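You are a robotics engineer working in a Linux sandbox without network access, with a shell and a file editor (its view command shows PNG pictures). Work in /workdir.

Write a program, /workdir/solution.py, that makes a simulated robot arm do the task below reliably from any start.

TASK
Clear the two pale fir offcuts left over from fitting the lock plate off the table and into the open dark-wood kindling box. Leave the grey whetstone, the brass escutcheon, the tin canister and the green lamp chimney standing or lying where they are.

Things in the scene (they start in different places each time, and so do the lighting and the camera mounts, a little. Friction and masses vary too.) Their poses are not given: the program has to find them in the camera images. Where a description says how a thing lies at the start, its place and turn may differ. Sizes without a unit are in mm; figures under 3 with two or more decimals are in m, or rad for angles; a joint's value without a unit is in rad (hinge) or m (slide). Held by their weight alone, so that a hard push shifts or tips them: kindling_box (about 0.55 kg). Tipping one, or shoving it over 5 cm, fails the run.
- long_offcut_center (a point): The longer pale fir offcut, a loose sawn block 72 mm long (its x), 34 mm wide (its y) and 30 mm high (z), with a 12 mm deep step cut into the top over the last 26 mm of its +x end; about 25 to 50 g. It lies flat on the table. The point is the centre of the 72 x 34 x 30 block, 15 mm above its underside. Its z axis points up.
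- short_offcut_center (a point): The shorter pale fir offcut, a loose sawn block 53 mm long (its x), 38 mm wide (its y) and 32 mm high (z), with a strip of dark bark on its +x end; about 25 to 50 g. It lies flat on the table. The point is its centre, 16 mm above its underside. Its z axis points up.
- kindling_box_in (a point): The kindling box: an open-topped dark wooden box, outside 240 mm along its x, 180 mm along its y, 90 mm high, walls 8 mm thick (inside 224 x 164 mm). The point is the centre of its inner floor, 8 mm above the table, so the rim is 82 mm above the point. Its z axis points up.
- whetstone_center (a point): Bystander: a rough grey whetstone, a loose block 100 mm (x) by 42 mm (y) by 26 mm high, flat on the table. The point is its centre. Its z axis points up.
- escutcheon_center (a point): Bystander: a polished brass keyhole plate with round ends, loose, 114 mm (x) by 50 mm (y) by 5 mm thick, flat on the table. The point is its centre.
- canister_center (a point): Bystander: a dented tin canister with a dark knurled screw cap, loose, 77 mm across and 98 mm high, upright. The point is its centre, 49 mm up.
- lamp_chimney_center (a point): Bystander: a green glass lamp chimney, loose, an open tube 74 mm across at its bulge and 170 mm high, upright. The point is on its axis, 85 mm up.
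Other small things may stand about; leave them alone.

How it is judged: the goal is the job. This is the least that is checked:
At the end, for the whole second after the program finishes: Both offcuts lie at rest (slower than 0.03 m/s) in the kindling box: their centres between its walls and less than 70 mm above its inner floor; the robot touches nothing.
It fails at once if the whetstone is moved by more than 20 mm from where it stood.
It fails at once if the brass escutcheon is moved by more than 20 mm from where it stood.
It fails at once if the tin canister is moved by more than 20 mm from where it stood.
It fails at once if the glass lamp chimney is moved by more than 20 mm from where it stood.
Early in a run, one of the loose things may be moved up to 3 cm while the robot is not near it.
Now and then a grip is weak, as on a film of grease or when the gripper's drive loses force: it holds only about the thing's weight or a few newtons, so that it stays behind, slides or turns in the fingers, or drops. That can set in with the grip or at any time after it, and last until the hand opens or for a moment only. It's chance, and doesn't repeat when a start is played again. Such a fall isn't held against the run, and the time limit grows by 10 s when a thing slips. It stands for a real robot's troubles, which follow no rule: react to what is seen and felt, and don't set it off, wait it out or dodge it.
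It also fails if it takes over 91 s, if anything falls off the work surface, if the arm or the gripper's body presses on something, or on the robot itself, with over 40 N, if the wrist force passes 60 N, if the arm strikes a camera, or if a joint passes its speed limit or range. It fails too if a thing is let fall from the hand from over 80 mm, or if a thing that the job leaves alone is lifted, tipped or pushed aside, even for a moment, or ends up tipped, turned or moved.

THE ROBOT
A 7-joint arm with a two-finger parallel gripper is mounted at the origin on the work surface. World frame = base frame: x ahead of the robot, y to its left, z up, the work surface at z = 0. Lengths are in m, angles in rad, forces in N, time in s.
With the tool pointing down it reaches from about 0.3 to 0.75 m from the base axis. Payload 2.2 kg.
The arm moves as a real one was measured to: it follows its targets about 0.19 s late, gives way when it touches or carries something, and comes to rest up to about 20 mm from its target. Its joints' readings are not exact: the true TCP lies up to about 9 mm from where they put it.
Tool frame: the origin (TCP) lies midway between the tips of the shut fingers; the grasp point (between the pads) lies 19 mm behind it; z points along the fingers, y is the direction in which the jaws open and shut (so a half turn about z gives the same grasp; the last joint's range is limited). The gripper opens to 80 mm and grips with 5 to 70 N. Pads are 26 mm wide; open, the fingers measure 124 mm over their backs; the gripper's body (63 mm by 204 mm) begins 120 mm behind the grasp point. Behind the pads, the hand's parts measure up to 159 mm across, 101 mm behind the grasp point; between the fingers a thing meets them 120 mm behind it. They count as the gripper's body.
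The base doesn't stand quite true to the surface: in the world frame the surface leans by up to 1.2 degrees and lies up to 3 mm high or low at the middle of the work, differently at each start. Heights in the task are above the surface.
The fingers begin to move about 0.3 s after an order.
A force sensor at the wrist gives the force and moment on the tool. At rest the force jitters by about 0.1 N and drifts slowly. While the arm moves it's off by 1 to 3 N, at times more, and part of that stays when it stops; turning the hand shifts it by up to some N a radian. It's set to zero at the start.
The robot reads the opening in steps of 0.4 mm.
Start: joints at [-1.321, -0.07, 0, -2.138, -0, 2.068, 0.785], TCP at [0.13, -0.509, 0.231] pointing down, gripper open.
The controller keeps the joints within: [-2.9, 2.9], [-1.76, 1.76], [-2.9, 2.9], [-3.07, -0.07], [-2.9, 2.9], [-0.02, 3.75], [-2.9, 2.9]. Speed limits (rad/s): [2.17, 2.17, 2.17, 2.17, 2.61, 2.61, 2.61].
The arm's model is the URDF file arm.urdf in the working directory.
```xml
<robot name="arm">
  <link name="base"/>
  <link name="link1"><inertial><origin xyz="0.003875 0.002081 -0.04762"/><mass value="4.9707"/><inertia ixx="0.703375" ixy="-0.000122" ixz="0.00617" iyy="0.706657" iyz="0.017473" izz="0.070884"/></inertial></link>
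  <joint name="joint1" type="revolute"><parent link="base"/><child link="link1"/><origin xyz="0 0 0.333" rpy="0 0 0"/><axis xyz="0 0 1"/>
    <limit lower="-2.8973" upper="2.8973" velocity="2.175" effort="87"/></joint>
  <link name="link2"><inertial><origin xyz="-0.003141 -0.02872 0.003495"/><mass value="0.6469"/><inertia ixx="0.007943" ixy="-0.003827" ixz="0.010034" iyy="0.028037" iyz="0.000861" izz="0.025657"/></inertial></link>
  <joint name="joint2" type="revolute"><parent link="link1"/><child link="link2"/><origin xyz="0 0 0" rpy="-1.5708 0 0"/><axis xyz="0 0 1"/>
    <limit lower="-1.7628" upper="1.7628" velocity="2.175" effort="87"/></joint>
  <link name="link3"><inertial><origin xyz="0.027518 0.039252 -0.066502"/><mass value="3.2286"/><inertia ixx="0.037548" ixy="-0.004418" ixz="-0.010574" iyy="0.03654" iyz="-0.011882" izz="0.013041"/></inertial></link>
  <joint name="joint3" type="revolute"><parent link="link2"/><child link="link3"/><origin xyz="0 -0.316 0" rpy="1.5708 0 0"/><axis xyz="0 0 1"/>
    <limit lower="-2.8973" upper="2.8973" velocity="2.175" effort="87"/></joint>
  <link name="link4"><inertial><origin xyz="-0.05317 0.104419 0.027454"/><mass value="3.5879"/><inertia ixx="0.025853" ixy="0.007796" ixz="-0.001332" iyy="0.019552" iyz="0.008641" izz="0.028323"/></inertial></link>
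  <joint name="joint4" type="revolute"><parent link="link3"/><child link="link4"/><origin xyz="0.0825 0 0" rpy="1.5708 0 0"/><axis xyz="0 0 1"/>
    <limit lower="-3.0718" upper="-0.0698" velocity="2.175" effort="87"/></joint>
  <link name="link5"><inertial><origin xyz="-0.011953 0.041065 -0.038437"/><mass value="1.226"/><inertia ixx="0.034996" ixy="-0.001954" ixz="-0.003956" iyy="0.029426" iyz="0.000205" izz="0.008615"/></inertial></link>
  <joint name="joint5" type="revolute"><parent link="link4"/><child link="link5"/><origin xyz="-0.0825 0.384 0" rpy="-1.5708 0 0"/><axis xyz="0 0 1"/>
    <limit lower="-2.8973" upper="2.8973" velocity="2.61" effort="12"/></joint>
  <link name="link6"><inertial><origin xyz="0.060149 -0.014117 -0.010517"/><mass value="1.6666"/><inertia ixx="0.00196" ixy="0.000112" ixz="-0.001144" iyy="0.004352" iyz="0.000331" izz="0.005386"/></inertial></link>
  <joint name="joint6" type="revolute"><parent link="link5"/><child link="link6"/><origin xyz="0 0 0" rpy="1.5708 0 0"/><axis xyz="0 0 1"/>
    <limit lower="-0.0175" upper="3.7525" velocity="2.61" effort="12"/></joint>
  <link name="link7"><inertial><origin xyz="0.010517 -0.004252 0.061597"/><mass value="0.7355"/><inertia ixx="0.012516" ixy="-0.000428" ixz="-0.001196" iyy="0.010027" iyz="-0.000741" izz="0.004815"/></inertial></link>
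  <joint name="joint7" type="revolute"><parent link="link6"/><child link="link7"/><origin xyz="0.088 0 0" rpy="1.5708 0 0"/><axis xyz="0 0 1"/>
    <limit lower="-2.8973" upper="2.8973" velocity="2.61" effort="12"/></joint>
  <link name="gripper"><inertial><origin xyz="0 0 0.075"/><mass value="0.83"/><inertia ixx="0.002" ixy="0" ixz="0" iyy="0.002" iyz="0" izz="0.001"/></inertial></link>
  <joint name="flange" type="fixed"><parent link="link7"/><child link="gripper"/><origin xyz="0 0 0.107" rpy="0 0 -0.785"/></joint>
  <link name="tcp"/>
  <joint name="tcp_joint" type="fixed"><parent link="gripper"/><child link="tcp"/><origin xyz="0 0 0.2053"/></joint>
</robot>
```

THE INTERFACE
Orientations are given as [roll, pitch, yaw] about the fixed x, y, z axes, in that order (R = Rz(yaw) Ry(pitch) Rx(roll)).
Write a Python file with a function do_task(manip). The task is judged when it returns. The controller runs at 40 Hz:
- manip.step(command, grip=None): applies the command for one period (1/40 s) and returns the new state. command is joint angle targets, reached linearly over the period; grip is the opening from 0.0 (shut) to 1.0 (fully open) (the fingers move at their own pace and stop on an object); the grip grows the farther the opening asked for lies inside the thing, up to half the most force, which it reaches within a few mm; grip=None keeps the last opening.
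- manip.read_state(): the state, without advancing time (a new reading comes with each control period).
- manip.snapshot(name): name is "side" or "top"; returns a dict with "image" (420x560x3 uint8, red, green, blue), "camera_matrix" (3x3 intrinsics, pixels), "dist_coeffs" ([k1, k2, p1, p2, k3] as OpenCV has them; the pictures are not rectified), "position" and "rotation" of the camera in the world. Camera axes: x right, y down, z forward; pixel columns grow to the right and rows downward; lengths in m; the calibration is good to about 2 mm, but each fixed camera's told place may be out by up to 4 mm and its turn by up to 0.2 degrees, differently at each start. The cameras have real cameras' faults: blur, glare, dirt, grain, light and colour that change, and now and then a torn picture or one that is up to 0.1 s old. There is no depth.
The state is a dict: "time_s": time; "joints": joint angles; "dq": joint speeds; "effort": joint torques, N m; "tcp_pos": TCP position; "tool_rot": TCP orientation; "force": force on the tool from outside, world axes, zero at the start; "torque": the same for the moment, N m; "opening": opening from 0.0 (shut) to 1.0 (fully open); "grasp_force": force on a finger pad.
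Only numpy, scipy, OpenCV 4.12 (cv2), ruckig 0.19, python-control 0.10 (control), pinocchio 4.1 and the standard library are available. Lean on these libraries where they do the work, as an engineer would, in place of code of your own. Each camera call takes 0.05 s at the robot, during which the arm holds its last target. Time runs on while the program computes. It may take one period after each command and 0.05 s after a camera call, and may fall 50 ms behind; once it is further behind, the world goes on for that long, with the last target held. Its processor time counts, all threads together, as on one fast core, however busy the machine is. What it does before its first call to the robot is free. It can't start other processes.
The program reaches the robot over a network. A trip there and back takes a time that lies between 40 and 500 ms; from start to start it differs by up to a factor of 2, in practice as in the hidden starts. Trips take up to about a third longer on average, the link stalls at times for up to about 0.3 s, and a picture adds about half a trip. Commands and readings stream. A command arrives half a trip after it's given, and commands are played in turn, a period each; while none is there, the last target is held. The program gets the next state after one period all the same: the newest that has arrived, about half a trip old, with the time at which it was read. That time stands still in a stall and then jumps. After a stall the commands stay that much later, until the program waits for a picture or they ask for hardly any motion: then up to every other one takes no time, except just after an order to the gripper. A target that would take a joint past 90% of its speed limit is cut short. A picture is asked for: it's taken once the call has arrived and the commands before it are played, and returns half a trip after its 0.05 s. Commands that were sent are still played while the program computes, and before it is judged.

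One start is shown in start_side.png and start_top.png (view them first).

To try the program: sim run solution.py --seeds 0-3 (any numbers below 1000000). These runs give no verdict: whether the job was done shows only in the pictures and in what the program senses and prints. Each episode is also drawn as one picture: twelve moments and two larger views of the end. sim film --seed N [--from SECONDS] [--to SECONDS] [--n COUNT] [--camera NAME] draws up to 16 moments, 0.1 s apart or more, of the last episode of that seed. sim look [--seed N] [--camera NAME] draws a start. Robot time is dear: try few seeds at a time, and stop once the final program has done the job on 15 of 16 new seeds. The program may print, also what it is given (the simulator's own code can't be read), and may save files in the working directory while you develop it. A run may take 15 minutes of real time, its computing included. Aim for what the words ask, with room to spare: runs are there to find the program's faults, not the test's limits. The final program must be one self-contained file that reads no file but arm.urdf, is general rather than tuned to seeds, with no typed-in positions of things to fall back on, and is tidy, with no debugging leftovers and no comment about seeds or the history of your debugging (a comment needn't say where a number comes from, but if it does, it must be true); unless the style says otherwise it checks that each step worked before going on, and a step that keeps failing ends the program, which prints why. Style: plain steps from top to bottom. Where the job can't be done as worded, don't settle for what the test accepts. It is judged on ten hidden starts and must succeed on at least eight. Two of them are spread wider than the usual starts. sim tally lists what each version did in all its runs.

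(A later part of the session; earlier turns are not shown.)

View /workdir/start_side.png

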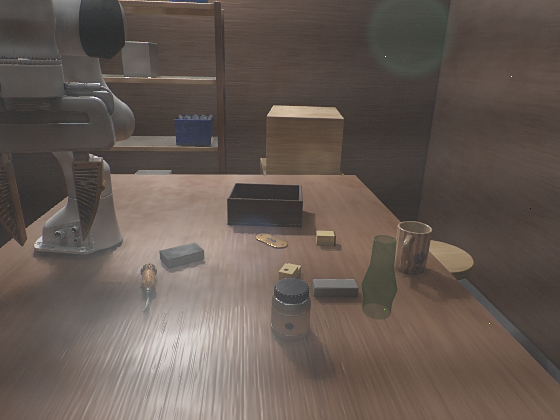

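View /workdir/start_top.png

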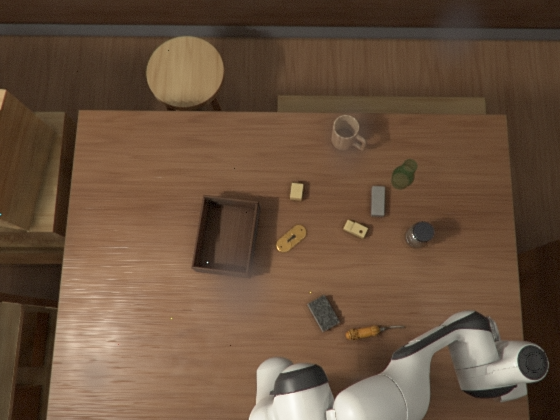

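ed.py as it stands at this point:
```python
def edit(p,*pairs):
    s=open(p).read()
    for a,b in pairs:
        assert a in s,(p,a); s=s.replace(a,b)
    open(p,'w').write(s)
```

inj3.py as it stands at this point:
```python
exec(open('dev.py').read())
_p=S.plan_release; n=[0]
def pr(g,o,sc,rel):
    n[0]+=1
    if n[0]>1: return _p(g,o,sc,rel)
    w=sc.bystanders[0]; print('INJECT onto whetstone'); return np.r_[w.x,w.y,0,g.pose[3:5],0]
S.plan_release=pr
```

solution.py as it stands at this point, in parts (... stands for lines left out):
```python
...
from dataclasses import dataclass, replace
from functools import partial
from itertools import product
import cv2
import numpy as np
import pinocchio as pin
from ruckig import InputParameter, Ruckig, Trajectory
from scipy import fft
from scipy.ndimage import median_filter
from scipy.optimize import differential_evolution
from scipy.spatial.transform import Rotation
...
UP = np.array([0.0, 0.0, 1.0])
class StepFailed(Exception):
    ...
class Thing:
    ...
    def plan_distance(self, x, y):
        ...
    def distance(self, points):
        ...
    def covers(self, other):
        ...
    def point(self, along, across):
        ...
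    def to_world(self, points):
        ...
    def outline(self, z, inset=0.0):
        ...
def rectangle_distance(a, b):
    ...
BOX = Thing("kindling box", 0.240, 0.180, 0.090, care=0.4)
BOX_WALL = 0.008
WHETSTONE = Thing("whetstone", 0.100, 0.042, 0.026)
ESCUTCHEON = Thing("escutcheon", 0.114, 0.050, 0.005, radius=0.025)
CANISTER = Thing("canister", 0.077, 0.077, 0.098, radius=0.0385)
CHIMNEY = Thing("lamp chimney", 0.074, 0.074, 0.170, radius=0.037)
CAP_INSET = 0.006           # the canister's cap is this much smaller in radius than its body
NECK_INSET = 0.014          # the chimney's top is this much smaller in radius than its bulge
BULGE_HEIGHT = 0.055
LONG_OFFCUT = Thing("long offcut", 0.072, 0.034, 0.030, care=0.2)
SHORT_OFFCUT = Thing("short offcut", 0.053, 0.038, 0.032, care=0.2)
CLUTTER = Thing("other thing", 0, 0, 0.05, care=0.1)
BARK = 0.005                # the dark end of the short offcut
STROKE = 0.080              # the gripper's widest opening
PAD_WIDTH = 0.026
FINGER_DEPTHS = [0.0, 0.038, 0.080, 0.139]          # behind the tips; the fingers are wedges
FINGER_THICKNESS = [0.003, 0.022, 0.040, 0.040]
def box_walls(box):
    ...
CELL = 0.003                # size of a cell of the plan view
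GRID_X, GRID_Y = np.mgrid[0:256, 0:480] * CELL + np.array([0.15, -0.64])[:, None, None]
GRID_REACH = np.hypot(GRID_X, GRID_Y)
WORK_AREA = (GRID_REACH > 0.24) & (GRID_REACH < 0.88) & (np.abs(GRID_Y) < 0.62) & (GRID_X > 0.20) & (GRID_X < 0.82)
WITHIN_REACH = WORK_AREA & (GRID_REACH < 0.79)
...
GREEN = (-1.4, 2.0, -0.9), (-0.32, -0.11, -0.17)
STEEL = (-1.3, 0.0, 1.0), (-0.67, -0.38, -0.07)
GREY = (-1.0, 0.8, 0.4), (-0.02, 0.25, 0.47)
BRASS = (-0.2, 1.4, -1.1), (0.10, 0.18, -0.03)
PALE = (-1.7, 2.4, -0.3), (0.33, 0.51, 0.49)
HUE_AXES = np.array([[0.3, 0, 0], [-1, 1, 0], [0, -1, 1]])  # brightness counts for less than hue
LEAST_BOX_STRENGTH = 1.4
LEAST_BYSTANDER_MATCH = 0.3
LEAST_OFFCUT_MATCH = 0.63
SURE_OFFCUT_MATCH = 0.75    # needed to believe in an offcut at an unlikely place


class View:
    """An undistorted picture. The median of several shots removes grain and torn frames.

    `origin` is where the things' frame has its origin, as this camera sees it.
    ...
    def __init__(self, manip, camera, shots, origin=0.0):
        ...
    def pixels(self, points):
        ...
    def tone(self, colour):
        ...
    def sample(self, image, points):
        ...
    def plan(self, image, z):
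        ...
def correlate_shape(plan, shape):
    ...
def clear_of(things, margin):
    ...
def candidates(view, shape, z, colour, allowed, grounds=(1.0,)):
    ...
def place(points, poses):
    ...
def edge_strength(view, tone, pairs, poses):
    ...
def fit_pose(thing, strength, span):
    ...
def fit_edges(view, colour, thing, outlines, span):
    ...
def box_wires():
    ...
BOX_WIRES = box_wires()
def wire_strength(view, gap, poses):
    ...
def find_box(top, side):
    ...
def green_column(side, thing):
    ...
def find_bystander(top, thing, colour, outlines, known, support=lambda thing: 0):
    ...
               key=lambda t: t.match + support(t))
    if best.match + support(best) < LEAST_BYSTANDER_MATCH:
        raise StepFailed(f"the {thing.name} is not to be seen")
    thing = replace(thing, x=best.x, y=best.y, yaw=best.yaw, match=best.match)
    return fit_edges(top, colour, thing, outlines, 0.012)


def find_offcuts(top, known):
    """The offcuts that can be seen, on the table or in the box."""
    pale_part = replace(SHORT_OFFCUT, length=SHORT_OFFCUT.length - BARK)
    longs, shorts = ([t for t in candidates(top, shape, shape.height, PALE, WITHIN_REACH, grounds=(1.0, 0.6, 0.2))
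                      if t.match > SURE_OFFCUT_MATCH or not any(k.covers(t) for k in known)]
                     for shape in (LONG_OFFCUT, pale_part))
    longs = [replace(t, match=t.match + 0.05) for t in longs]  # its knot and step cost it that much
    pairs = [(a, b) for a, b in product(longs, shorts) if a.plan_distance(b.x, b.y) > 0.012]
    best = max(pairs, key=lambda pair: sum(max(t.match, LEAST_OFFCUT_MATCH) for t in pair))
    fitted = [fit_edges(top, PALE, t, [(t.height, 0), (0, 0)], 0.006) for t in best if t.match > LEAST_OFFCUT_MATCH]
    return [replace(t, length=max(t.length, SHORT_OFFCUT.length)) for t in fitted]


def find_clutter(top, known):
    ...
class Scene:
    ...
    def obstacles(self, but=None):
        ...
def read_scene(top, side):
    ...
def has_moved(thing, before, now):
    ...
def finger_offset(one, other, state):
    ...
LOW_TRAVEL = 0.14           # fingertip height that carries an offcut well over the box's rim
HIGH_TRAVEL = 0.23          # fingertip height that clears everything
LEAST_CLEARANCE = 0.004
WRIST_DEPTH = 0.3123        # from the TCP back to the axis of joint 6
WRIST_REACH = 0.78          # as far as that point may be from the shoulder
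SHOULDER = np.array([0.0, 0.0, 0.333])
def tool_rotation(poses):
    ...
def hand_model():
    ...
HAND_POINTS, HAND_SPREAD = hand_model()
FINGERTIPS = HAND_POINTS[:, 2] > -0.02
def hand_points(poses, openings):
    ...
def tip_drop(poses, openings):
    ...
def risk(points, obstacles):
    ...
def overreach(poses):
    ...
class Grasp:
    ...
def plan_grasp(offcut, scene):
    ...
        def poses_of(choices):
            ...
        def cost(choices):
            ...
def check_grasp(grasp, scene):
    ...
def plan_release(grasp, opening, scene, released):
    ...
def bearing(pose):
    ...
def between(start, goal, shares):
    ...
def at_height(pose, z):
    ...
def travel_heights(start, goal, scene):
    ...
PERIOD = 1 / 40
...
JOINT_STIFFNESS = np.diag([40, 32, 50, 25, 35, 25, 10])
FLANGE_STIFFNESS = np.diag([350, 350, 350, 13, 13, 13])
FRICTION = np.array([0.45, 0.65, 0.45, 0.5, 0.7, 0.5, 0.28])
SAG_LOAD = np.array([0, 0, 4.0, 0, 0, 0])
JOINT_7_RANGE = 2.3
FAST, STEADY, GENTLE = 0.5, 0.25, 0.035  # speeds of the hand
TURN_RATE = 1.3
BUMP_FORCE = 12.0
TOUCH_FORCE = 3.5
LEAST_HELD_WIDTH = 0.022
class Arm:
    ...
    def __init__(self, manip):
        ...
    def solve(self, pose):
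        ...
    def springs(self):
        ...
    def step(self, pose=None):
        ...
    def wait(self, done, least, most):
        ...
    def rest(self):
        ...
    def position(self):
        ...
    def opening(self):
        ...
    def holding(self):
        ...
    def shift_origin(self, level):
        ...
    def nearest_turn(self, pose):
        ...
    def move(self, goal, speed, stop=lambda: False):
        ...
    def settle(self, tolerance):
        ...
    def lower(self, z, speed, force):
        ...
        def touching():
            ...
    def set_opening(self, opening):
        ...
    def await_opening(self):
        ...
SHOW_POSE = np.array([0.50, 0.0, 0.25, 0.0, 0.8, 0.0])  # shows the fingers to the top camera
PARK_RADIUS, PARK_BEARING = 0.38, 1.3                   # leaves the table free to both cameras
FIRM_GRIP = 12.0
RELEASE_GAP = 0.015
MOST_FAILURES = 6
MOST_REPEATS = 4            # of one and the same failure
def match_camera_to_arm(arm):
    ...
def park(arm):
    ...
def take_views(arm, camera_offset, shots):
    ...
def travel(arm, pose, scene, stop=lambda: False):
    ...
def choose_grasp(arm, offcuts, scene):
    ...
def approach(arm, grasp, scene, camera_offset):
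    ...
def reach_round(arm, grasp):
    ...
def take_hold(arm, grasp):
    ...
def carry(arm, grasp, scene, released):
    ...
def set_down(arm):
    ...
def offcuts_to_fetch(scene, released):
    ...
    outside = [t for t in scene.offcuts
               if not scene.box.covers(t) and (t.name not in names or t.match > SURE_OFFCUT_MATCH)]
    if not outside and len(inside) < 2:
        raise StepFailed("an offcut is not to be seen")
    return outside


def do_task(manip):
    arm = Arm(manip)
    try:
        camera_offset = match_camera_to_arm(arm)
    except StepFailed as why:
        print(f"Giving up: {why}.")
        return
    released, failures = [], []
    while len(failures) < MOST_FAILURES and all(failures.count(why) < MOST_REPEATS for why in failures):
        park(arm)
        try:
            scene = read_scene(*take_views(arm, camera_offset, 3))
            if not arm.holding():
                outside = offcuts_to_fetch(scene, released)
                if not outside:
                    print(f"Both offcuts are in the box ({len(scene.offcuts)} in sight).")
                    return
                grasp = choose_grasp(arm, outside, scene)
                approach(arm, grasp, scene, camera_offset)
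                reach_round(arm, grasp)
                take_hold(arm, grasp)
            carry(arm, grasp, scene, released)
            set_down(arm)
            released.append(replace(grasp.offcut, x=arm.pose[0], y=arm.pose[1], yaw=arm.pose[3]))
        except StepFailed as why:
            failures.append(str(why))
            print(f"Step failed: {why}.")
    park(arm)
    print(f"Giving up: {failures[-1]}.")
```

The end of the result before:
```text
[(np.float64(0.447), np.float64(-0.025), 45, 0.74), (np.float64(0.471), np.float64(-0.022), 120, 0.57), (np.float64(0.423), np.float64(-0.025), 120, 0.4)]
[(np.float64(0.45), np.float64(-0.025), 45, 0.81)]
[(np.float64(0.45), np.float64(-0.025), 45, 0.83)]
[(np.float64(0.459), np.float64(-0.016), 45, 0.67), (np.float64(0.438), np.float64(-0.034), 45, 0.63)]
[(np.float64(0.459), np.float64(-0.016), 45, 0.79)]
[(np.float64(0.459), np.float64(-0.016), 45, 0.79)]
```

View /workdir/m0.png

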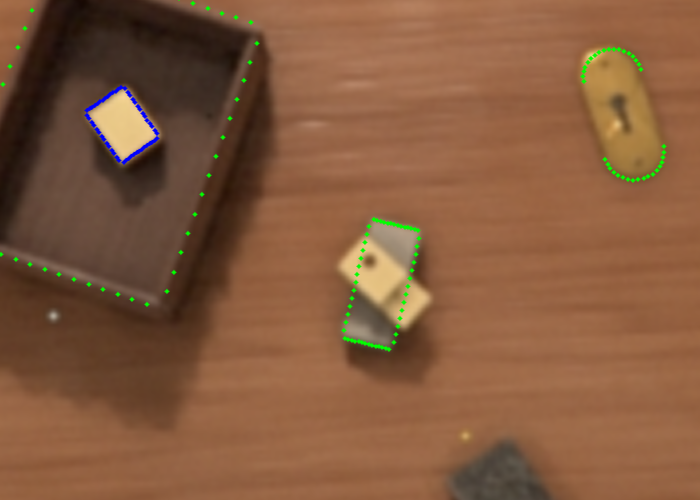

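```bash
cd /workdir; python - <<'E'
from ed import edit
edit('src/c_vision.py',("SURE_OFFCUT_MATCH = 0.75 ","SURE_OFFCUT_MATCH = 0.7  "),
("""    longs, shorts = ([t for t in candidates(top, shape, shape.height, PALE, WITHIN_REACH, grounds=(1.0, 0.6, 0.2))
                      if t.match > SURE_OFFCUT_MATCH or not any(k.covers(t) for k in known)]
                     for shape in (LONG_OFFCUT, pale_part))
    longs = [replace(t, match=t.match + 0.05) for t in longs]  # its knot and step cost it that much
""","""    longs, shorts = (candidates(top, shape, shape.height, PALE, WITHIN_REACH, grounds=(1.0, 0.6, 0.2))
                     for shape in (LONG_OFFCUT, pale_part))
    longs = [replace(t, match=t.match + 0.05) for t in longs]  # its knot and step lower its match
    longs, shorts = ([t for t in found if t.match > SURE_OFFCUT_MATCH or not any(b.covers(t) for b in bystanders)]
                     for found in (longs, shorts))
"""),("def find_offcuts(top, known)","def find_offcuts(top, bystanders)"),
("    best = max(pairs, key=lambda pair: sum(max(t.match, LEAST_OFFCUT_MATCH) for t in pair))","    best = max(pairs, key=lambda pair: sum(max(t.match, LEAST_OFFCUT_MATCH) for t in pair), default=())"))
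edit('src/f_task.py',("def do_task",'''def report(first, last):
    shift = max(np.hypot(a.x - b.x, a.y - b.y) for a, b in zip(first.bystanders, last.bystanders))
    print(f"Done: no offcut is left on the table and {len(last.offcuts)} can be seen in the box. "
          f"The bystanders are within {shift * 1000:.0f} mm of where they were first seen.")


def do_task'''),
("    released, failures = [], []","    first_scene, released, failures = None, [], []"),
("camera_offset, 3))\n","camera_offset, 3))\n            first_scene = first_scene or scene\n"),
("""print(f"Both offcuts are in the box ({len(scene.offcuts)} in sight).")""","report(first_scene, scene)"))
E
cat src/*.py > solution.py; sim run inj3.py --seeds 209; cat solution.py; awk 'length>120' solution.py
```

```text
seed 209: ran (72.85 s, 3.56 s of it while the program computed)
  peaks (forces smoothed over 0.04 s; joint_speed as a share of its limit): {'wrist_N': 15.59, 'joint_speed': 0.59}
  printed:
      5.4 finger_offset (array([ 0., -6.,  0.]), np.float64(0.82))
      9.8 read_scene kindli(576,194,158|3.63) long o(416,-163,45|0.94) short (705,-37,64|0.90) whetst(448,-17,162|0.91) canist(468,-438,0|0.91) escutc(580,-227,11|0.82) lamp c(676,-398,0|0.66)
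      9.8 check_grasp long offcut [ 0.416 -0.163  0.     0.794  0.     0.   ] open 0.080 cost 0.004
     13.4 approach err [-0.6 -2.   1. ]
     18.4 reach_round floor 6.6 err [2.7 0.3 1.4] F [-0.3 -0.6  0.4]
     19.6 take_hold 32.0 35N
    INJECT onto whetstone
     21.9 carry [ 0.448 -0.017  0.14   0.794  0.     0.   ] err [0.9 5.8 5.2] 32.0 35N
     25.3 set_down at [450.  -11.4  31.7] F [-0.1 -0.7 -0. ]
     30.1 read_scene kindli(574,193,158|3.56) long o(448,-13,46|0.79) short (703,-37,65|0.90) whetst(446,-18,162|0.70) canist(467,-437,0|0.90) escutc(579,-226,11|0.82) lamp c(675,-397,0|0.67)
     30.2 check_grasp short offcut [ 0.703 -0.037  0.     1.138  0.     0.   ] open 0.080 cost 0.006
     34.0 approach err [-0.9 -1.9  2.5]
     39.9 reach_round floor 4.4 err [-2.9 -0.6 -1.3] F [-0.4 -0.6 -0.1]
     41.1 take_hold 35.8 35N
     43.9 carry [0.556 0.2   0.14  0.609 0.    0.   ] err [-1.3  0.7 -0.8] 35.8 35N
     47.9 set_down at [553.9 199.8  10.1] F [-0.2 -0.4  0.2]
     52.4 read_scene kindli(575,194,157|3.58) long o(448,-13,46|0.78) short (557,201,33|0.86) whetst(447,-18,161|0.71) canist(468,-436,0|0.90) escutc(579,-226,11|0.82) lamp c(675,-397,0|0.67)
     52.5 check_grasp long offcut [ 0.452 -0.008  0.042  0.783 -0.315 -0.103] open 0.080 cost 0.113
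     55.7 approach err [ 1.8 -2.6  0.6]
     59.2 reach_round floor 4.4 err [ 1.2 -0.3  1.7] F [-0.1 -0.5 -0.2]
     60.4 take_hold 32.0 34N
     63.2 carry [ 0.615  0.161  0.14   2.11  -0.315 -0.   ] err [-1.  -0.3  0.7] 32.0 34N
     66.6 set_down at [615.3 159.9  26.3] F [-0.1 -0.5  0.3]
     71.4 read_scene kindli(575,193,157|3.60) long o(617,153,119|0.93) short (557,200,32|0.87) whetst(447,-18,163|0.91) canist(467,-437,0|0.89) escutc(579,-227,10|0.82) lamp c(675,-397,0|0.66)
    Done: no offcut is left on the table and 2 can be seen in the box. The bystanders are within 2 mm of where they were first seen.
    log 17
seed 209 drawn, picture: /workdir/pics/film_38_209.png
1 run
"""Clear the two fir offcuts off the table and into the kindling box.

The top camera finds the things by their known shapes and colours. Each grasp is chosen to keep the
hand clear of the neighbours, heights are felt with the wrist sensor, and the table is looked at
afresh before every pick and at the end.
"""
from dataclasses import dataclass, replace
from functools import partial
from itertools import product

import cv2
import numpy as np
import pinocchio as pin
from ruckig import InputParameter, Ruckig, Trajectory
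from scipy import fft
from scipy.ndimage import median_filter
from scipy.optimize import differential_evolution
from scipy.spatial.transform import Rotation

cv2.setNumThreads(1)

UP = np.array([0.0, 0.0, 1.0])


class StepFailed(Exception):
    """A step did not work; the text says why."""


# ---------------------------------------------------------------------------------------------
# The things on the table
# ---------------------------------------------------------------------------------------------

@dataclass
class Thing:
    """An upright prism whose plan is a rectangle with corners of the given radius."""
    name: str
    length: float
    width: float
    height: float
    radius: float = 0.0
    care: float = 1.0       # how much a touch matters
    x: float = 0.0
    y: float = 0.0
    yaw: float = 0.0
    match: float = 0.0      # how well the picture fits the shape, up to 1
    strength: float = 0.0   # how strong the picture's edges are along its outline

    def plan_distance(self, x, y):
        """Signed distance from the outline, seen from above."""
        c, s = np.cos(self.yaw), np.sin(self.yaw)
        a = np.abs(c * (x - self.x) + s * (y - self.y)) - self.length / 2 + self.radius
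        b = np.abs(c * (y - self.y) - s * (x - self.x)) - self.width / 2 + self.radius
        return rectangle_distance(a, b) - self.radius

    def distance(self, points):
        """Signed distance of points (..., 3) from the solid."""
        return rectangle_distance(self.plan_distance(points[..., 0], points[..., 1]),
                                  points[..., 2] - self.height)

    def covers(self, other):
        return self.plan_distance(other.x, other.y) < 0

    def point(self, along, across):
        """The world x and y of a point given in the thing's own axes."""
        c, s = np.cos(self.yaw), np.sin(self.yaw)
        return self.x + c * along - s * across, self.y + s * along + c * across

    def to_world(self, points):
        return np.c_[(*self.point(points[:, 0], points[:, 1]), points[:, 2])]

    def outline(self, z, inset=0.0):
        """Points round the outline at height z and their outward normals, in the thing's own axes."""
        a, b = self.length / 2 - inset, self.width / 2 - inset
        if self.radius:
            turn = np.linspace(0, 2 * np.pi, 36, endpoint=False) + 0.05
            normals = np.c_[np.cos(turn), np.sin(turn)]
            points = (np.sign(normals) * [a - b, 0]) + b * normals
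        else:
            u, one = np.linspace(-0.88, 0.88, 14), np.ones(14)
            points = np.vstack([np.c_[one, u], np.c_[-one, u], np.c_[u, one], np.c_[u, -one]]) * [a, b]
            normals = np.repeat([[1, 0], [-1, 0], [0, 1], [0, -1]], 14, axis=0)
        return np.c_[points, np.full(len(points), z)], np.c_[normals, np.zeros(len(points))]


def rectangle_distance(a, b):
    """Signed distance from a corner region, given the signed distances from its two sides."""
    return np.sqrt(np.maximum(a, 0) ** 2 + np.maximum(b, 0) ** 2) + np.minimum(np.maximum(a, b), 0)


BOX = Thing("kindling box", 0.240, 0.180, 0.090, care=0.4)
BOX_WALL = 0.008
WHETSTONE = Thing("whetstone", 0.100, 0.042, 0.026)
ESCUTCHEON = Thing("escutcheon", 0.114, 0.050, 0.005, radius=0.025)
CANISTER = Thing("canister", 0.077, 0.077, 0.098, radius=0.0385)
CHIMNEY = Thing("lamp chimney", 0.074, 0.074, 0.170, radius=0.037)
CAP_INSET = 0.006           # the canister's cap is this much smaller in radius than its body
NECK_INSET = 0.014          # the chimney's top is this much smaller in radius than its bulge
BULGE_HEIGHT = 0.055
LONG_OFFCUT = Thing("long offcut", 0.072, 0.034, 0.030, care=0.2)
SHORT_OFFCUT = Thing("short offcut", 0.053, 0.038, 0.032, care=0.2)
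CLUTTER = Thing("other thing", 0, 0, 0.05, care=0.1)
BARK = 0.005                # the dark end of the short offcut

STROKE = 0.080              # the gripper's widest opening
PAD_WIDTH = 0.026
FINGER_DEPTHS = [0.0, 0.038, 0.080, 0.139]          # behind the tips; the fingers are wedges
FINGER_THICKNESS = [0.003, 0.022, 0.040, 0.040]


def box_walls(box):
    a, b = (box.length - BOX_WALL) / 2, (box.width - BOX_WALL) / 2
    walls = []
    for along, across in [(a, 0), (-a, 0), (0, b), (0, -b)]:
        x, y = box.point(along, across)
        walls.append(replace(box, x=x, y=y, length=BOX_WALL if along else box.length,
                             width=BOX_WALL if across else box.width))
    return walls


# ---------------------------------------------------------------------------------------------
# Seeing
# ---------------------------------------------------------------------------------------------

CELL = 0.003                # size of a cell of the plan view
GRID_X, GRID_Y = np.mgrid[0:256, 0:480] * CELL + np.array([0.15, -0.64])[:, None, None]
GRID_REACH = np.hypot(GRID_X, GRID_Y)
WORK_AREA = (GRID_REACH > 0.24) & (GRID_REACH < 0.88) & (np.abs(GRID_Y) < 0.62) & (GRID_X > 0.20) & (GRID_X < 0.82)
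WITHIN_REACH = WORK_AREA & (GRID_REACH < 0.79)

# For each kind of thing: weights on log(red, green, blue) that make it stand out from the table,
# and how much its log(red, green, blue) typically differs from the table's.
GREEN = (-1.4, 2.0, -0.9), (-0.32, -0.11, -0.17)
STEEL = (-1.3, 0.0, 1.0), (-0.67, -0.38, -0.07)
GREY = (-1.0, 0.8, 0.4), (-0.02, 0.25, 0.47)
BRASS = (-0.2, 1.4, -1.1), (0.10, 0.18, -0.03)
PALE = (-1.7, 2.4, -0.3), (0.33, 0.51, 0.49)
HUE_AXES = np.array([[0.3, 0, 0], [-1, 1, 0], [0, -1, 1]])  # brightness counts for less than hue
LEAST_BOX_STRENGTH = 1.4
LEAST_BYSTANDER_MATCH = 0.3
LEAST_OFFCUT_MATCH = 0.63
SURE_OFFCUT_MATCH = 0.7     # needed to believe in an offcut at an unlikely place


class View:
    """An undistorted picture. The median of several shots removes grain and torn frames.

    `origin` is where the things' frame has its origin, as this camera sees it.
    """

    def __init__(self, manip, camera, shots, origin=0.0):
        pictures = [manip.snapshot(camera) for _ in range(shots)]
        first = pictures[0]
        self.matrix = np.asarray(first["camera_matrix"])
        self.position = np.asarray(first["position"]) - origin
        self.rotation = Rotation.from_euler("xyz", first["rotation"]).as_matrix()
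        image = np.median([p["image"] for p in pictures], axis=0).astype(np.float32)
        image = cv2.undistort(image, self.matrix, np.asarray(first["dist_coeffs"]))
        self.log = np.log(cv2.GaussianBlur(image, (0, 0), 0.6) + 12)
        self.hues = self.log @ np.float32(HUE_AXES.T)

    def pixels(self, points):
        rays = np.float32(points - self.position) @ np.float32(self.rotation @ self.matrix.T)
        return rays[..., :2] / rays[..., 2:]

    def tone(self, colour):
        return self.log @ np.float32(colour[0])

    def sample(self, image, points):
        """The image's values at world points of shape (rows, columns, 3)."""
        return cv2.remap(image, self.pixels(points), None, cv2.INTER_LINEAR, borderMode=cv2.BORDER_REPLICATE)

    def plan(self, image, z):
        """The image laid out on the grid, true to scale for what lies at height z."""
        return self.sample(image, np.dstack([GRID_X, GRID_Y, np.full_like(GRID_X, z)]))


def correlate_shape(plan, shape):
    """For each cell, the best correlation of the shape with the plan view, and the yaw that gives it."""
    border = max(0.010, 0.12 * shape.width)
    half = int((np.hypot(shape.length, shape.width) / 2 + border) / CELL) + 1
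    x, y = np.mgrid[-half:half + 1, -half:half + 1] * CELL
    yaws = np.arange(12) * np.pi / 12 if shape.length > shape.width else np.zeros(1)
    plan = plan - plan.mean()
    values, squares = fft.rfft2(plan), fft.rfft2(plan ** 2)
    scores = []
    for yaw in yaws:
        distance = replace(shape, x=0, y=0, yaw=yaw).plan_distance(x, y)
        window = (distance < border) / np.sum(distance < border)
        pattern = np.clip(0.5 - distance / (1.5 * CELL), 0, 1)
        pattern -= (pattern * window).sum()
        pattern *= window / np.sqrt((pattern ** 2 * window).sum())
        window, pattern = fft.rfft2(np.float32([window, pattern]), plan.shape)
        variance = fft.irfft2(squares * window) - fft.irfft2(values * window) ** 2
        scores.append(fft.irfft2(values * pattern) / np.sqrt(variance + 0.05 ** 2))  # faint marks score low
    scores = np.roll(scores, (-half, -half), axis=(1, 2))
    return scores.max(axis=0), yaws[scores.argmax(axis=0)]


def clear_of(things, margin):
    """The cells that lie more than the margin outside all the things."""
    return np.all([t.plan_distance(GRID_X, GRID_Y) > margin for t in things], axis=0)


def candidates(view, shape, z, colour, allowed, grounds=(1.0,)):
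    """Likely places of a shape at height z, rated by both form and colour.

    `grounds` says how bright its surroundings may be, beside the lit table.
    """
    scores, yaws = correlate_shape(view.plan(view.tone(colour), z), shape)
    peaks = np.argwhere(allowed & (scores == cv2.dilate(scores, np.ones((11, 11)))))
    table = np.median(view.plan(view.log, 0)[WORK_AREA][::20], axis=0)
    known = (np.exp(colour[1]) - np.array(grounds)[:, None]) @ HUE_AXES.T
    known /= np.linalg.norm(known, axis=1, keepdims=True)
    found = []
    for cell in sorted(map(tuple, peaks), key=lambda c: -scores[c])[:12]:
        thing = replace(shape, x=GRID_X[cell], y=GRID_Y[cell], yaw=yaws[cell])
        rings = np.array([thing.to_world(thing.outline(z, inset)[0]) for inset in (0.009, -0.014)])
        inside, outside = np.exp(np.median(view.sample(view.log, rings), axis=1) - table)
        seen = HUE_AXES @ (inside - outside)  # haze cancels out of the difference
        agreement = np.max(known @ seen) / (np.linalg.norm(seen) + 1e-6)
        found.append(replace(thing, match=float(scores[cell] * max(agreement, 0))))
    return found


def place(points, poses):
    """The points (n, 3) of a thing, for each of its poses (x, y, yaw)."""
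    turns = Rotation.from_euler("z", poses[:, 2:]).as_matrix()
    return points @ turns.transpose(0, 2, 1) + (poses * [1, 1, 0])[:, None]


def edge_strength(view, tone, pairs, poses):
    """For each pose, how much the first point of each pair stands out from the second."""
    first, second = np.hsplit(view.sample(tone, place(pairs.reshape(-1, 3), poses)), 2)
    return np.arcsinh((first - second) / 0.06).mean(axis=1)


def fit_pose(thing, strength, span):
    """Shift and turn the thing, in ever finer steps, to where strength(poses) is greatest."""
    pose = np.array([thing.x, thing.y, thing.yaw])
    step = np.array([0.003, 0.003, 0.005 / thing.length])
    counts = np.ceil([span, span, 0.15 * (thing.length > thing.width)] / step)
    for _ in range(4):
        poses = pose + np.mgrid[tuple(slice(-n, n + 1) for n in counts)].reshape(3, -1).T * step
        values = strength(poses)
        pose, step, counts = poses[values.argmax()], step / 2, np.minimum(counts, 2)
    return replace(thing, x=pose[0], y=pose[1], yaw=pose[2], strength=values.max())


def fit_edges(view, colour, thing, outlines, span):
    """Fit the thing's outlines, given as (height, inset), to the edges of the picture."""
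    points, normals = (np.vstack(part) for part in zip(*(thing.outline(*o) for o in outlines)))
    outward = Rotation.from_euler("z", thing.yaw).apply(normals)
    shown = (points[:, 2] > 0) | (outward @ (view.position - [thing.x, thing.y, 0]) > 0)
    pairs = np.array([points - 0.003 * normals, points + 0.003 * normals])[:, shown]
    return fit_pose(thing, partial(edge_strength, view, view.tone(colour), pairs), span)


def box_wires():
    """The box's edges as (end, end, side): an edge shows when the side it names faces the camera."""
    wires = []
    corners = np.array([[1, 1], [-1, 1], [-1, -1], [1, -1]])
    outer = np.array([BOX.length, BOX.width]) / 2
    for a, b in zip(corners, np.roll(corners, 1, axis=0)):
        side = np.r_[(a + b) / 2, 0]
        for half, z, shown_by in [(outer, BOX.height, UP), (outer - BOX_WALL, BOX.height, UP), (outer, 0, side)]:
            wires.append([np.r_[a * half, z], np.r_[b * half, z], shown_by])
< truncated lines 298-596 >
...r p in (start, goal)])
    way = ends[0] + np.outer(shares, ends[1] - ends[0])
    return np.c_[way[:, 0] * np.cos(way[:, 1]), way[:, 0] * np.sin(way[:, 1]), way[:, 2:]]


def at_height(pose, z):
    return np.r_[pose[:2], z, pose[3:]]


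def travel_heights(start, goal, scene):
    """The lowest heights to leave and to arrive at that keep the hand well away from the tall things."""
    tall = [t for t in scene.bystanders if t.height > LOW_TRAVEL - 0.04]
    for leave, arrive in product((max(start[2], LOW_TRAVEL), HIGH_TRAVEL), (LOW_TRAVEL, HIGH_TRAVEL)):
        way = between(at_height(start, leave), at_height(goal, arrive), np.linspace(0, 1, 40))
        if all(t.distance(hand_points(way, STROKE)).min() > 0.045 for t in tall):
            break
    return leave, arrive


# ---------------------------------------------------------------------------------------------
# Moving
# ---------------------------------------------------------------------------------------------

PERIOD = 1 / 40
# How the arm gives way, from its logged torques and tracking errors.
JOINT_STIFFNESS = np.diag([40, 32, 50, 25, 35, 25, 10])
FLANGE_STIFFNESS = np.diag([350, 350, 350, 13, 13, 13])
FRICTION = np.array([0.45, 0.65, 0.45, 0.5, 0.7, 0.5, 0.28])
SAG_LOAD = np.array([0, 0, 4.0, 0, 0, 0])

JOINT_7_RANGE = 2.3
FAST, STEADY, GENTLE = 0.5, 0.25, 0.035  # speeds of the hand
TURN_RATE = 1.3
BUMP_FORCE = 12.0
TOUCH_FORCE = 3.5
LEAST_HELD_WIDTH = 0.022


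class Arm:
    """Leads the hand along planned poses, making up for the joints' stiction and sag."""

    def __init__(self, manip):
        self.model = pin.buildModelFromUrdf("arm.urdf")
        self.data = self.model.createData()
        self.tcp = self.model.getFrameId("tcp")
        self.flange = self.model.getFrameId("gripper")
        self.manip = manip
        self.state = manip.read_state()
        self.joints = np.array(self.state["joints"])
        self.pose = np.r_[self.state["tcp_pos"], self.state["tool_rot"][2], 0, 0]
        self.origin = np.zeros(3)       # of the things' frame, in the frame of the joint readings
        self.heading = np.zeros(7)      # the way each joint last turned, from -1 to 1
        self.trim = np.zeros(7)         # torques that the model leaves out
        self.grip = 1.0

    def solve(self, pose):
        """Joint angles for a pose, near the present ones and with the elbow kept upright."""
        position, rotation = pose[:3] + self.origin, tool_rotation(pose)
        joints = self.joints.copy()
        for _ in range(6):
            jacobian = pin.computeFrameJacobian(self.model, self.data, joints, self.tcp, pin.LOCAL_WORLD_ALIGNED)
            frame = pin.updateFramePlacement(self.model, self.data, self.tcp)
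            error = np.r_[position - frame.translation, pin.log3(rotation @ frame.rotation.T), -0.1 * joints[2]]
            jacobian = np.vstack([jacobian, 0.1 * np.eye(7)[2]])
            joints += np.linalg.solve(jacobian.T @ jacobian + 1e-4 * np.eye(7), jacobian.T @ error)
        return np.clip(joints, self.model.lowerPositionLimit + 0.06, self.model.upperPositionLimit - 0.06)

    def springs(self):
        """The arm's stiffness at the planned joint angles, and the torques that make it sag there."""
        jacobian = pin.computeFrameJacobian(self.model, self.data, self.joints, self.flange, pin.LOCAL_WORLD_ALIGNED)
        return JOINT_STIFFNESS + jacobian.T @ FLANGE_STIFFNESS @ jacobian, jacobian.T @ SAG_LOAD

    def step(self, pose=None):
        if pose is not None:
            joints = self.solve(pose)
            self.heading = np.clip(self.heading + (joints - self.joints) / 0.004, -1, 1)
            self.pose, self.joints = pose, joints
        stiffness, sag = self.springs()
        lead = np.linalg.solve(stiffness, sag + FRICTION * self.heading + self.trim)
        self.state = self.manip.step(self.joints + lead, self.grip)

    def wait(self, done, least, most):
        """Hold still for at least `least` s and then until done(). Returns False if `most` s pass."""
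        start = self.state["time_s"]
        for count in range(int(4 * most / PERIOD)):
            self.step()
            passed = min(count * PERIOD, self.state["time_s"] - start)
            if passed >= least and done():
                return True
            if passed >= most:
                break
        return False

    def rest(self):
        self.wait(lambda: np.abs(self.state["dq"]).max() < 0.02, 0.4, 1.5)

    def position(self):
        return self.state["tcp_pos"] - self.origin

    def opening(self):
        return self.state["opening"] * STROKE

    def holding(self):
        """Whether the fingers are told to shut and something keeps them apart."""
        return self.grip == 0 and self.opening() > LEAST_HELD_WIDTH

    def shift_origin(self, level):
        """Count heights from the given level from now on."""
        self.origin[2] += level
        self.pose = at_height(self.pose, self.pose[2] - level)

    def nearest_turn(self, pose):
        """The same grasp, turned by half turns to lie nearest the present yaw within joint 7's range."""
        yaws = pose[3] + np.pi * np.arange(-4, 5)
        joint_7 = np.pi / 4 + bearing(pose) - yaws
        best = np.argmin(np.abs(yaws - self.pose[3]) + 10 * (np.abs(joint_7) > JOINT_7_RANGE))
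        return np.r_[pose[:3], yaws[best], pose[4:] * (-1) ** best]

    def move(self, goal, speed, stop=lambda: False):
        """Send the hand towards a pose. Returns False if stop() cut the move short."""
        start = self.pose
        way = between(start, goal, np.linspace(0, 1, 9))
        length = np.linalg.norm(np.diff(way[:, :3], axis=0), axis=1).sum()
        swing = bearing(goal) - bearing(start)
        angle = np.abs(np.r_[swing, goal[3] - start[3] - swing, goal[4:] - start[4:]]).max()
        rate = 1 / max(length / speed, angle / TURN_RATE, 0.1)
        request, profile = InputParameter(1), Trajectory(1)
        request.target_position = [1.0]
        ramp = 0.1 + 0.8 * speed
        request.max_velocity, request.max_acceleration, request.max_jerk = [rate], [rate / ramp], [4 * rate / ramp ** 2]
        Ruckig(1).calculate(request, profile)
        for time in np.arange(PERIOD, profile.duration + PERIOD, PERIOD):
            self.step(between(start, goal, profile.at_time(min(time, profile.duration))[0])[0])
            if stop():
                return False
        return True

    def settle(self, tolerance):
        """Trim the targets until the hand rests within the tolerance of its pose."""
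        for _ in range(4):
            self.rest()
            error = self.joints - self.state["joints"]
            if np.linalg.norm(self.position() - self.pose[:3]) < tolerance and np.abs(error).max() < 0.03:
                return
            self.trim = np.clip(self.trim + 0.8 * self.springs()[0] @ error, -2.5, 2.5)
            self.heading = np.clip(self.heading + error / 0.004, -1, 1)
        self.rest()
        if np.linalg.norm(self.position() - self.pose[:3]) > 0.008:
            raise StepFailed("the arm does not come to its pose")

    def lower(self, z, speed, force):
        """Go straight down to height z. Returns whether a touch of the given force came first."""
        before = self.state["force"]

        def touching():
            push = self.state["force"] - before
            return push[2] > force or np.linalg.norm(push) > 2 * force

        if self.move(at_height(self.pose, z), speed, touching):
            self.wait(lambda: touching() or np.abs(self.state["dq"]).max() < 0.02, 0.4, 1.5)
        return touching()

    def set_opening(self, opening):
        self.grip = min(opening / STROKE, 1.0)

    def await_opening(self):
        if not self.wait(lambda: abs(self.state["opening"] - self.grip) < 0.025, 0, 2.5):
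            raise StepFailed("the fingers do not come to their opening")


# ---------------------------------------------------------------------------------------------
# The job
# ---------------------------------------------------------------------------------------------

SHOW_POSE = np.array([0.50, 0.0, 0.25, 0.0, 0.8, 0.0])  # shows the fingers to the top camera
PARK_RADIUS, PARK_BEARING = 0.38, 1.3                   # leaves the table free to both cameras
FIRM_GRIP = 12.0
RELEASE_GAP = 0.015
MOST_FAILURES = 6
MOST_REPEATS = 4            # of one and the same failure


def match_camera_to_arm(arm):
    """Where the top camera sees the origin of the frame that the joint readings describe."""
    arm.set_opening(0)
    arm.move(SHOW_POSE, FAST)
    arm.rest()
    arm.await_opening()
    views = [View(arm.manip, "top", 2)]
    for opening in (STROKE, 0, STROKE):
        arm.set_opening(opening)
        arm.await_opening()
        views.append(View(arm.manip, "top", 2))
        offset, score = finger_offset(*views[-2:], arm.state)
        if score > 0.5 and np.linalg.norm(offset) < 0.023:
            return offset
    print("The fingers do not show clearly; the camera's calibration is taken as it is told.")
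    return np.zeros(3)


def park(arm):
    """Rise and swing aside."""
    arm.move(at_height(arm.pose, max(arm.pose[2], HIGH_TRAVEL)), STEADY)
    arm.trim[:] = 0
    aside = np.r_[PARK_RADIUS * np.cos(PARK_BEARING), PARK_RADIUS * np.sin(PARK_BEARING), HIGH_TRAVEL]
    arm.move(arm.nearest_turn(np.r_[aside, arm.pose[3] + PARK_BEARING - bearing(arm.pose), 0, 0]), FAST)


def take_views(arm, camera_offset, shots):
    return View(arm.manip, "top", shots, camera_offset + arm.origin), View(arm.manip, "side", 1, camera_offset)


def travel(arm, pose, scene, stop=lambda: False):
    """Go to above a pose, keeping over the things. Returns False if stop() cut the way short."""
    leave, arrive = travel_heights(arm.pose, pose, scene)
    return arm.move(at_height(arm.pose, leave), STEADY, stop) and arm.move(at_height(pose, arrive), FAST, stop)


def choose_grasp(arm, offcuts, scene):
    """The safest grasp of any of the offcuts; taking one away can only make room for the other."""
    grasp = min((plan_grasp(t, scene) for t in offcuts), key=lambda g: g.cost)
    check_grasp(grasp, scene)
    return replace(grasp, pose=arm.nearest_turn(grasp.pose))


def approach(arm, grasp, scene, camera_offset):
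    """Hover over the offcut and make sure that the things still lie as they were seen."""
    arm.set_opening(grasp.opening)
    travel(arm, grasp.pose, scene)
    views = take_views(arm, camera_offset, 1)
    for thing in scene.offcuts + scene.bystanders + [scene.box]:
        if any(has_moved(thing, before, now) for before, now in zip(scene.views, views)):
            raise StepFailed(f"the {thing.name} has moved")
    arm.await_opening()
    arm.settle(0.005)


def reach_round(arm, grasp):
    """Bring the open fingers down on either side of the offcut, to just above what it lies on."""
    lowest = grasp.pose[2]
    if arm.lower(lowest + 0.05, STEADY, BUMP_FORCE):
        raise StepFailed("the hand met something on its way down")
    arm.settle(0.003)
    if grasp.perch:
        if arm.lower(lowest, GENTLE, TOUCH_FORCE):
            raise StepFailed("the fingers came down on something")
        return
    if not arm.lower(lowest - 0.035, GENTLE, TOUCH_FORCE):
        raise StepFailed("the fingers did not find the table")
    level = arm.position()[2] - lowest
    if level > 0.021:
        raise StepFailed(f"the fingers came down on something {level * 1000:.0f} mm high")
    arm.shift_origin(level)
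    arm.move(at_height(arm.pose, lowest + 0.003), STEADY)
    arm.settle(0.005)


def take_hold(arm, grasp):
    """Shut the fingers firmly on the offcut."""
    for _ in range(2):
        arm.set_opening(0)
        arm.wait(lambda: arm.state["grasp_force"] > FIRM_GRIP or not arm.holding(), 0.5, 2.0)
        arm.wait(lambda: True, 0.2, 0.2)
        if not arm.holding():
            raise StepFailed(f"the fingers shut without finding the {grasp.offcut.name}")
        if arm.state["grasp_force"] > FIRM_GRIP:
            return
        arm.set_opening(grasp.opening)
        arm.await_opening()
    raise StepFailed("the grip stays weak")


def carry(arm, grasp, scene, released):
    """Bring the held offcut to above a free place in the box."""
    pose = plan_release(grasp, arm.opening() + RELEASE_GAP, scene, released)
    if travel(arm, pose, scene, stop=lambda: not arm.holding()):
        arm.settle(0.008)
    if not arm.holding():
        raise StepFailed(f"the {grasp.offcut.name} slipped from the fingers")


def set_down(arm):
    """Lower the offcut until it touches, and let go."""
    if not arm.lower(0.05, STEADY, BUMP_FORCE):
        arm.lower(-0.025, GENTLE, TOUCH_FORCE)
    height = arm.position()[2]
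    if height > 0.07:
        raise StepFailed("the hand met something above the box")
    arm.move(at_height(arm.pose, height + 0.001), STEADY)
    arm.set_opening(arm.opening() + RELEASE_GAP)
    arm.await_opening()


def offcuts_to_fetch(scene, released):
    """The offcuts outside the box. One that was let go in the box may be hidden by a wall or by the other."""
    names = {t.name for t in released}
    inside = names | {t.name for t in scene.offcuts if scene.box.covers(t)}
    outside = [t for t in scene.offcuts
               if not scene.box.covers(t) and (t.name not in names or t.match > SURE_OFFCUT_MATCH)]
    if not outside and len(inside) < 2:
        raise StepFailed("an offcut is not to be seen")
    return outside


def report(first, last):
    shift = max(np.hypot(a.x - b.x, a.y - b.y) for a, b in zip(first.bystanders, last.bystanders))
    print(f"Done: no offcut is left on the table and {len(last.offcuts)} can be seen in the box. "
          f"The bystanders are within {shift * 1000:.0f} mm of where they were first seen.")


def do_task(manip):
    arm = Arm(manip)
    try:
        camera_offset = match_camera_to_arm(arm)
    except StepFailed as why:
        print(f"Giving up: {why}.")
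        return
    first_scene, released, failures = None, [], []
    while len(failures) < MOST_FAILURES and all(failures.count(why) < MOST_REPEATS for why in failures):
        park(arm)
        try:
            scene = read_scene(*take_views(arm, camera_offset, 3))
            first_scene = first_scene or scene
            if not arm.holding():
                outside = offcuts_to_fetch(scene, released)
                if not outside:
                    report(first_scene, scene)
                    return
                grasp = choose_grasp(arm, outside, scene)
                approach(arm, grasp, scene, camera_offset)
                reach_round(arm, grasp)
                take_hold(arm, grasp)
            carry(arm, grasp, scene, released)
            set_down(arm)
            released.append(replace(grasp.offcut, x=arm.pose[0], y=arm.pose[1], yaw=arm.pose[3]))
        except StepFailed as why:
            failures.append(str(why))
            print(f"Step failed: {why}.")
    park(arm)
    print(f"Giving up: {failures[-1]}.")
```

```bash
cd /workdir; md5sum solution.py; sim run solution.py --seeds 1000-1007
```

```text
98dcb87ca4a28a45ecc3972d3483bcc7  solution.py
seed 1000: ran (56.01 s, 2.22 s of it while the program computed)
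  peaks (forces smoothed over 0.04 s; joint_speed as a share of its limit): {'wrist_N': 14.3, 'joint_speed': 0.59}
  printed:
    Done: no offcut is left on the table and 2 can be seen in the box. The bystanders are within 1 mm of where they were first seen.
seed 1001: ran (53.77 s, 2.01 s of it while the program computed)
  peaks (forces smoothed over 0.04 s; joint_speed as a share of its limit): {'wrist_N': 12.14, 'joint_speed': 0.56}
  printed:
    Done: no offcut is left on the table and 2 can be seen in the box. The bystanders are within 1 mm of where they were first seen.
seed 1002: ran (56.02 s, 2.54 s of it while the program computed)
  peaks (forces smoothed over 0.04 s; joint_speed as a share of its limit): {'wrist_N': 12.11, 'joint_speed': 0.52}
  printed:
    Done: no offcut is left on the table and 2 can be seen in the box. The bystanders are within 2 mm of where they were first seen.
seed 1003: ran (53.6 s, 1.73 s of it while the program computed)
  peaks (forces smoothed over 0.04 s; joint_speed as a share of its limit): {'wrist_N': 13.69, 'joint_speed': 0.58}
  printed:
    Done: no offcut is left on the table and 2 can be seen in the box. The bystanders are within 1 mm of where they were first seen.
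seed 1004: ran (55.7 s, 2.44 s of it while the program computed)
  peaks (forces smoothed over 0.04 s; joint_speed as a share of its limit): {'wrist_N': 13.07, 'joint_speed': 0.57}
  printed:
    Done: no offcut is left on the table and 2 can be seen in the box. The bystanders are within 1 mm of where they were first seen.
seed 1005: ran (78.6 s, 3.27 s of it while the program computed)
  peaks (forces smoothed over 0.04 s; joint_speed as a share of its limit): {'wrist_N': 20.8, 'joint_speed': 0.57}
  printed:
    Step failed: the grip stays weak.
    Done: no offcut is left on the table and 2 can be seen in the box. The bystanders are within 1 mm of where they were first seen.
seed 1006: ran (57.68 s, 2.48 s of it while the program computed)
  peaks (forces smoothed over 0.04 s; joint_speed as a share of its limit): {'wrist_N': 15.13, 'joint_speed': 0.52}
  printed:
    Done: no offcut is left on the table and 2 can be seen in the box. The bystanders are within 2 mm of where they were first seen.
seed 1007: ran (54.21 s, 3.15 s of it while the program computed)
  peaks (forces smoothed over 0.04 s; joint_speed as a share of its limit): {'wrist_N': 10.8, 'joint_speed': 0.52}
  printed:
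    Done: no offcut is left on the table and 1 can be seen in the box. The bystanders are within 1 mm of where they were first seen.
seed 1000 drawn, picture: /workdir/pics/film_46_1000.png
seed 1001 drawn, picture: /workdir/pics/film_46_1001.png
seed 1002 drawn, picture: /workdir/pics/film_46_1002.png
seed 1003 drawn, picture: /workdir/pics/film_46_1003.png
seed 1004 drawn, picture: /workdir/pics/film_46_1004.png
seed 1005 drawn, picture: /workdir/pics/film_46_1005.png
seed 1006 drawn, picture: /workdir/pics/film_46_1006.png
seed 1007 drawn, picture: /workdir/pics/film_46_1007.png
8 run
```

```bash
cd /workdir; python -c "
import cv2,numpy as np
T=[cv2.imread(f'pics/film_46_{s}.png')[760:1060,60:520] for s in range(1000,1008)]
cv2.imwrite('m0.png',np.vstack([np.hstack(T[:4]),np.hstack(T[4:])]))"; sim film --seed 1005 --from 14 --to 50 --n 16
```

View /workdir/m0.png

View /workdir/pics/film_46_1005.png

```text
picture: /workdir/pics/part_0_1005.png
```

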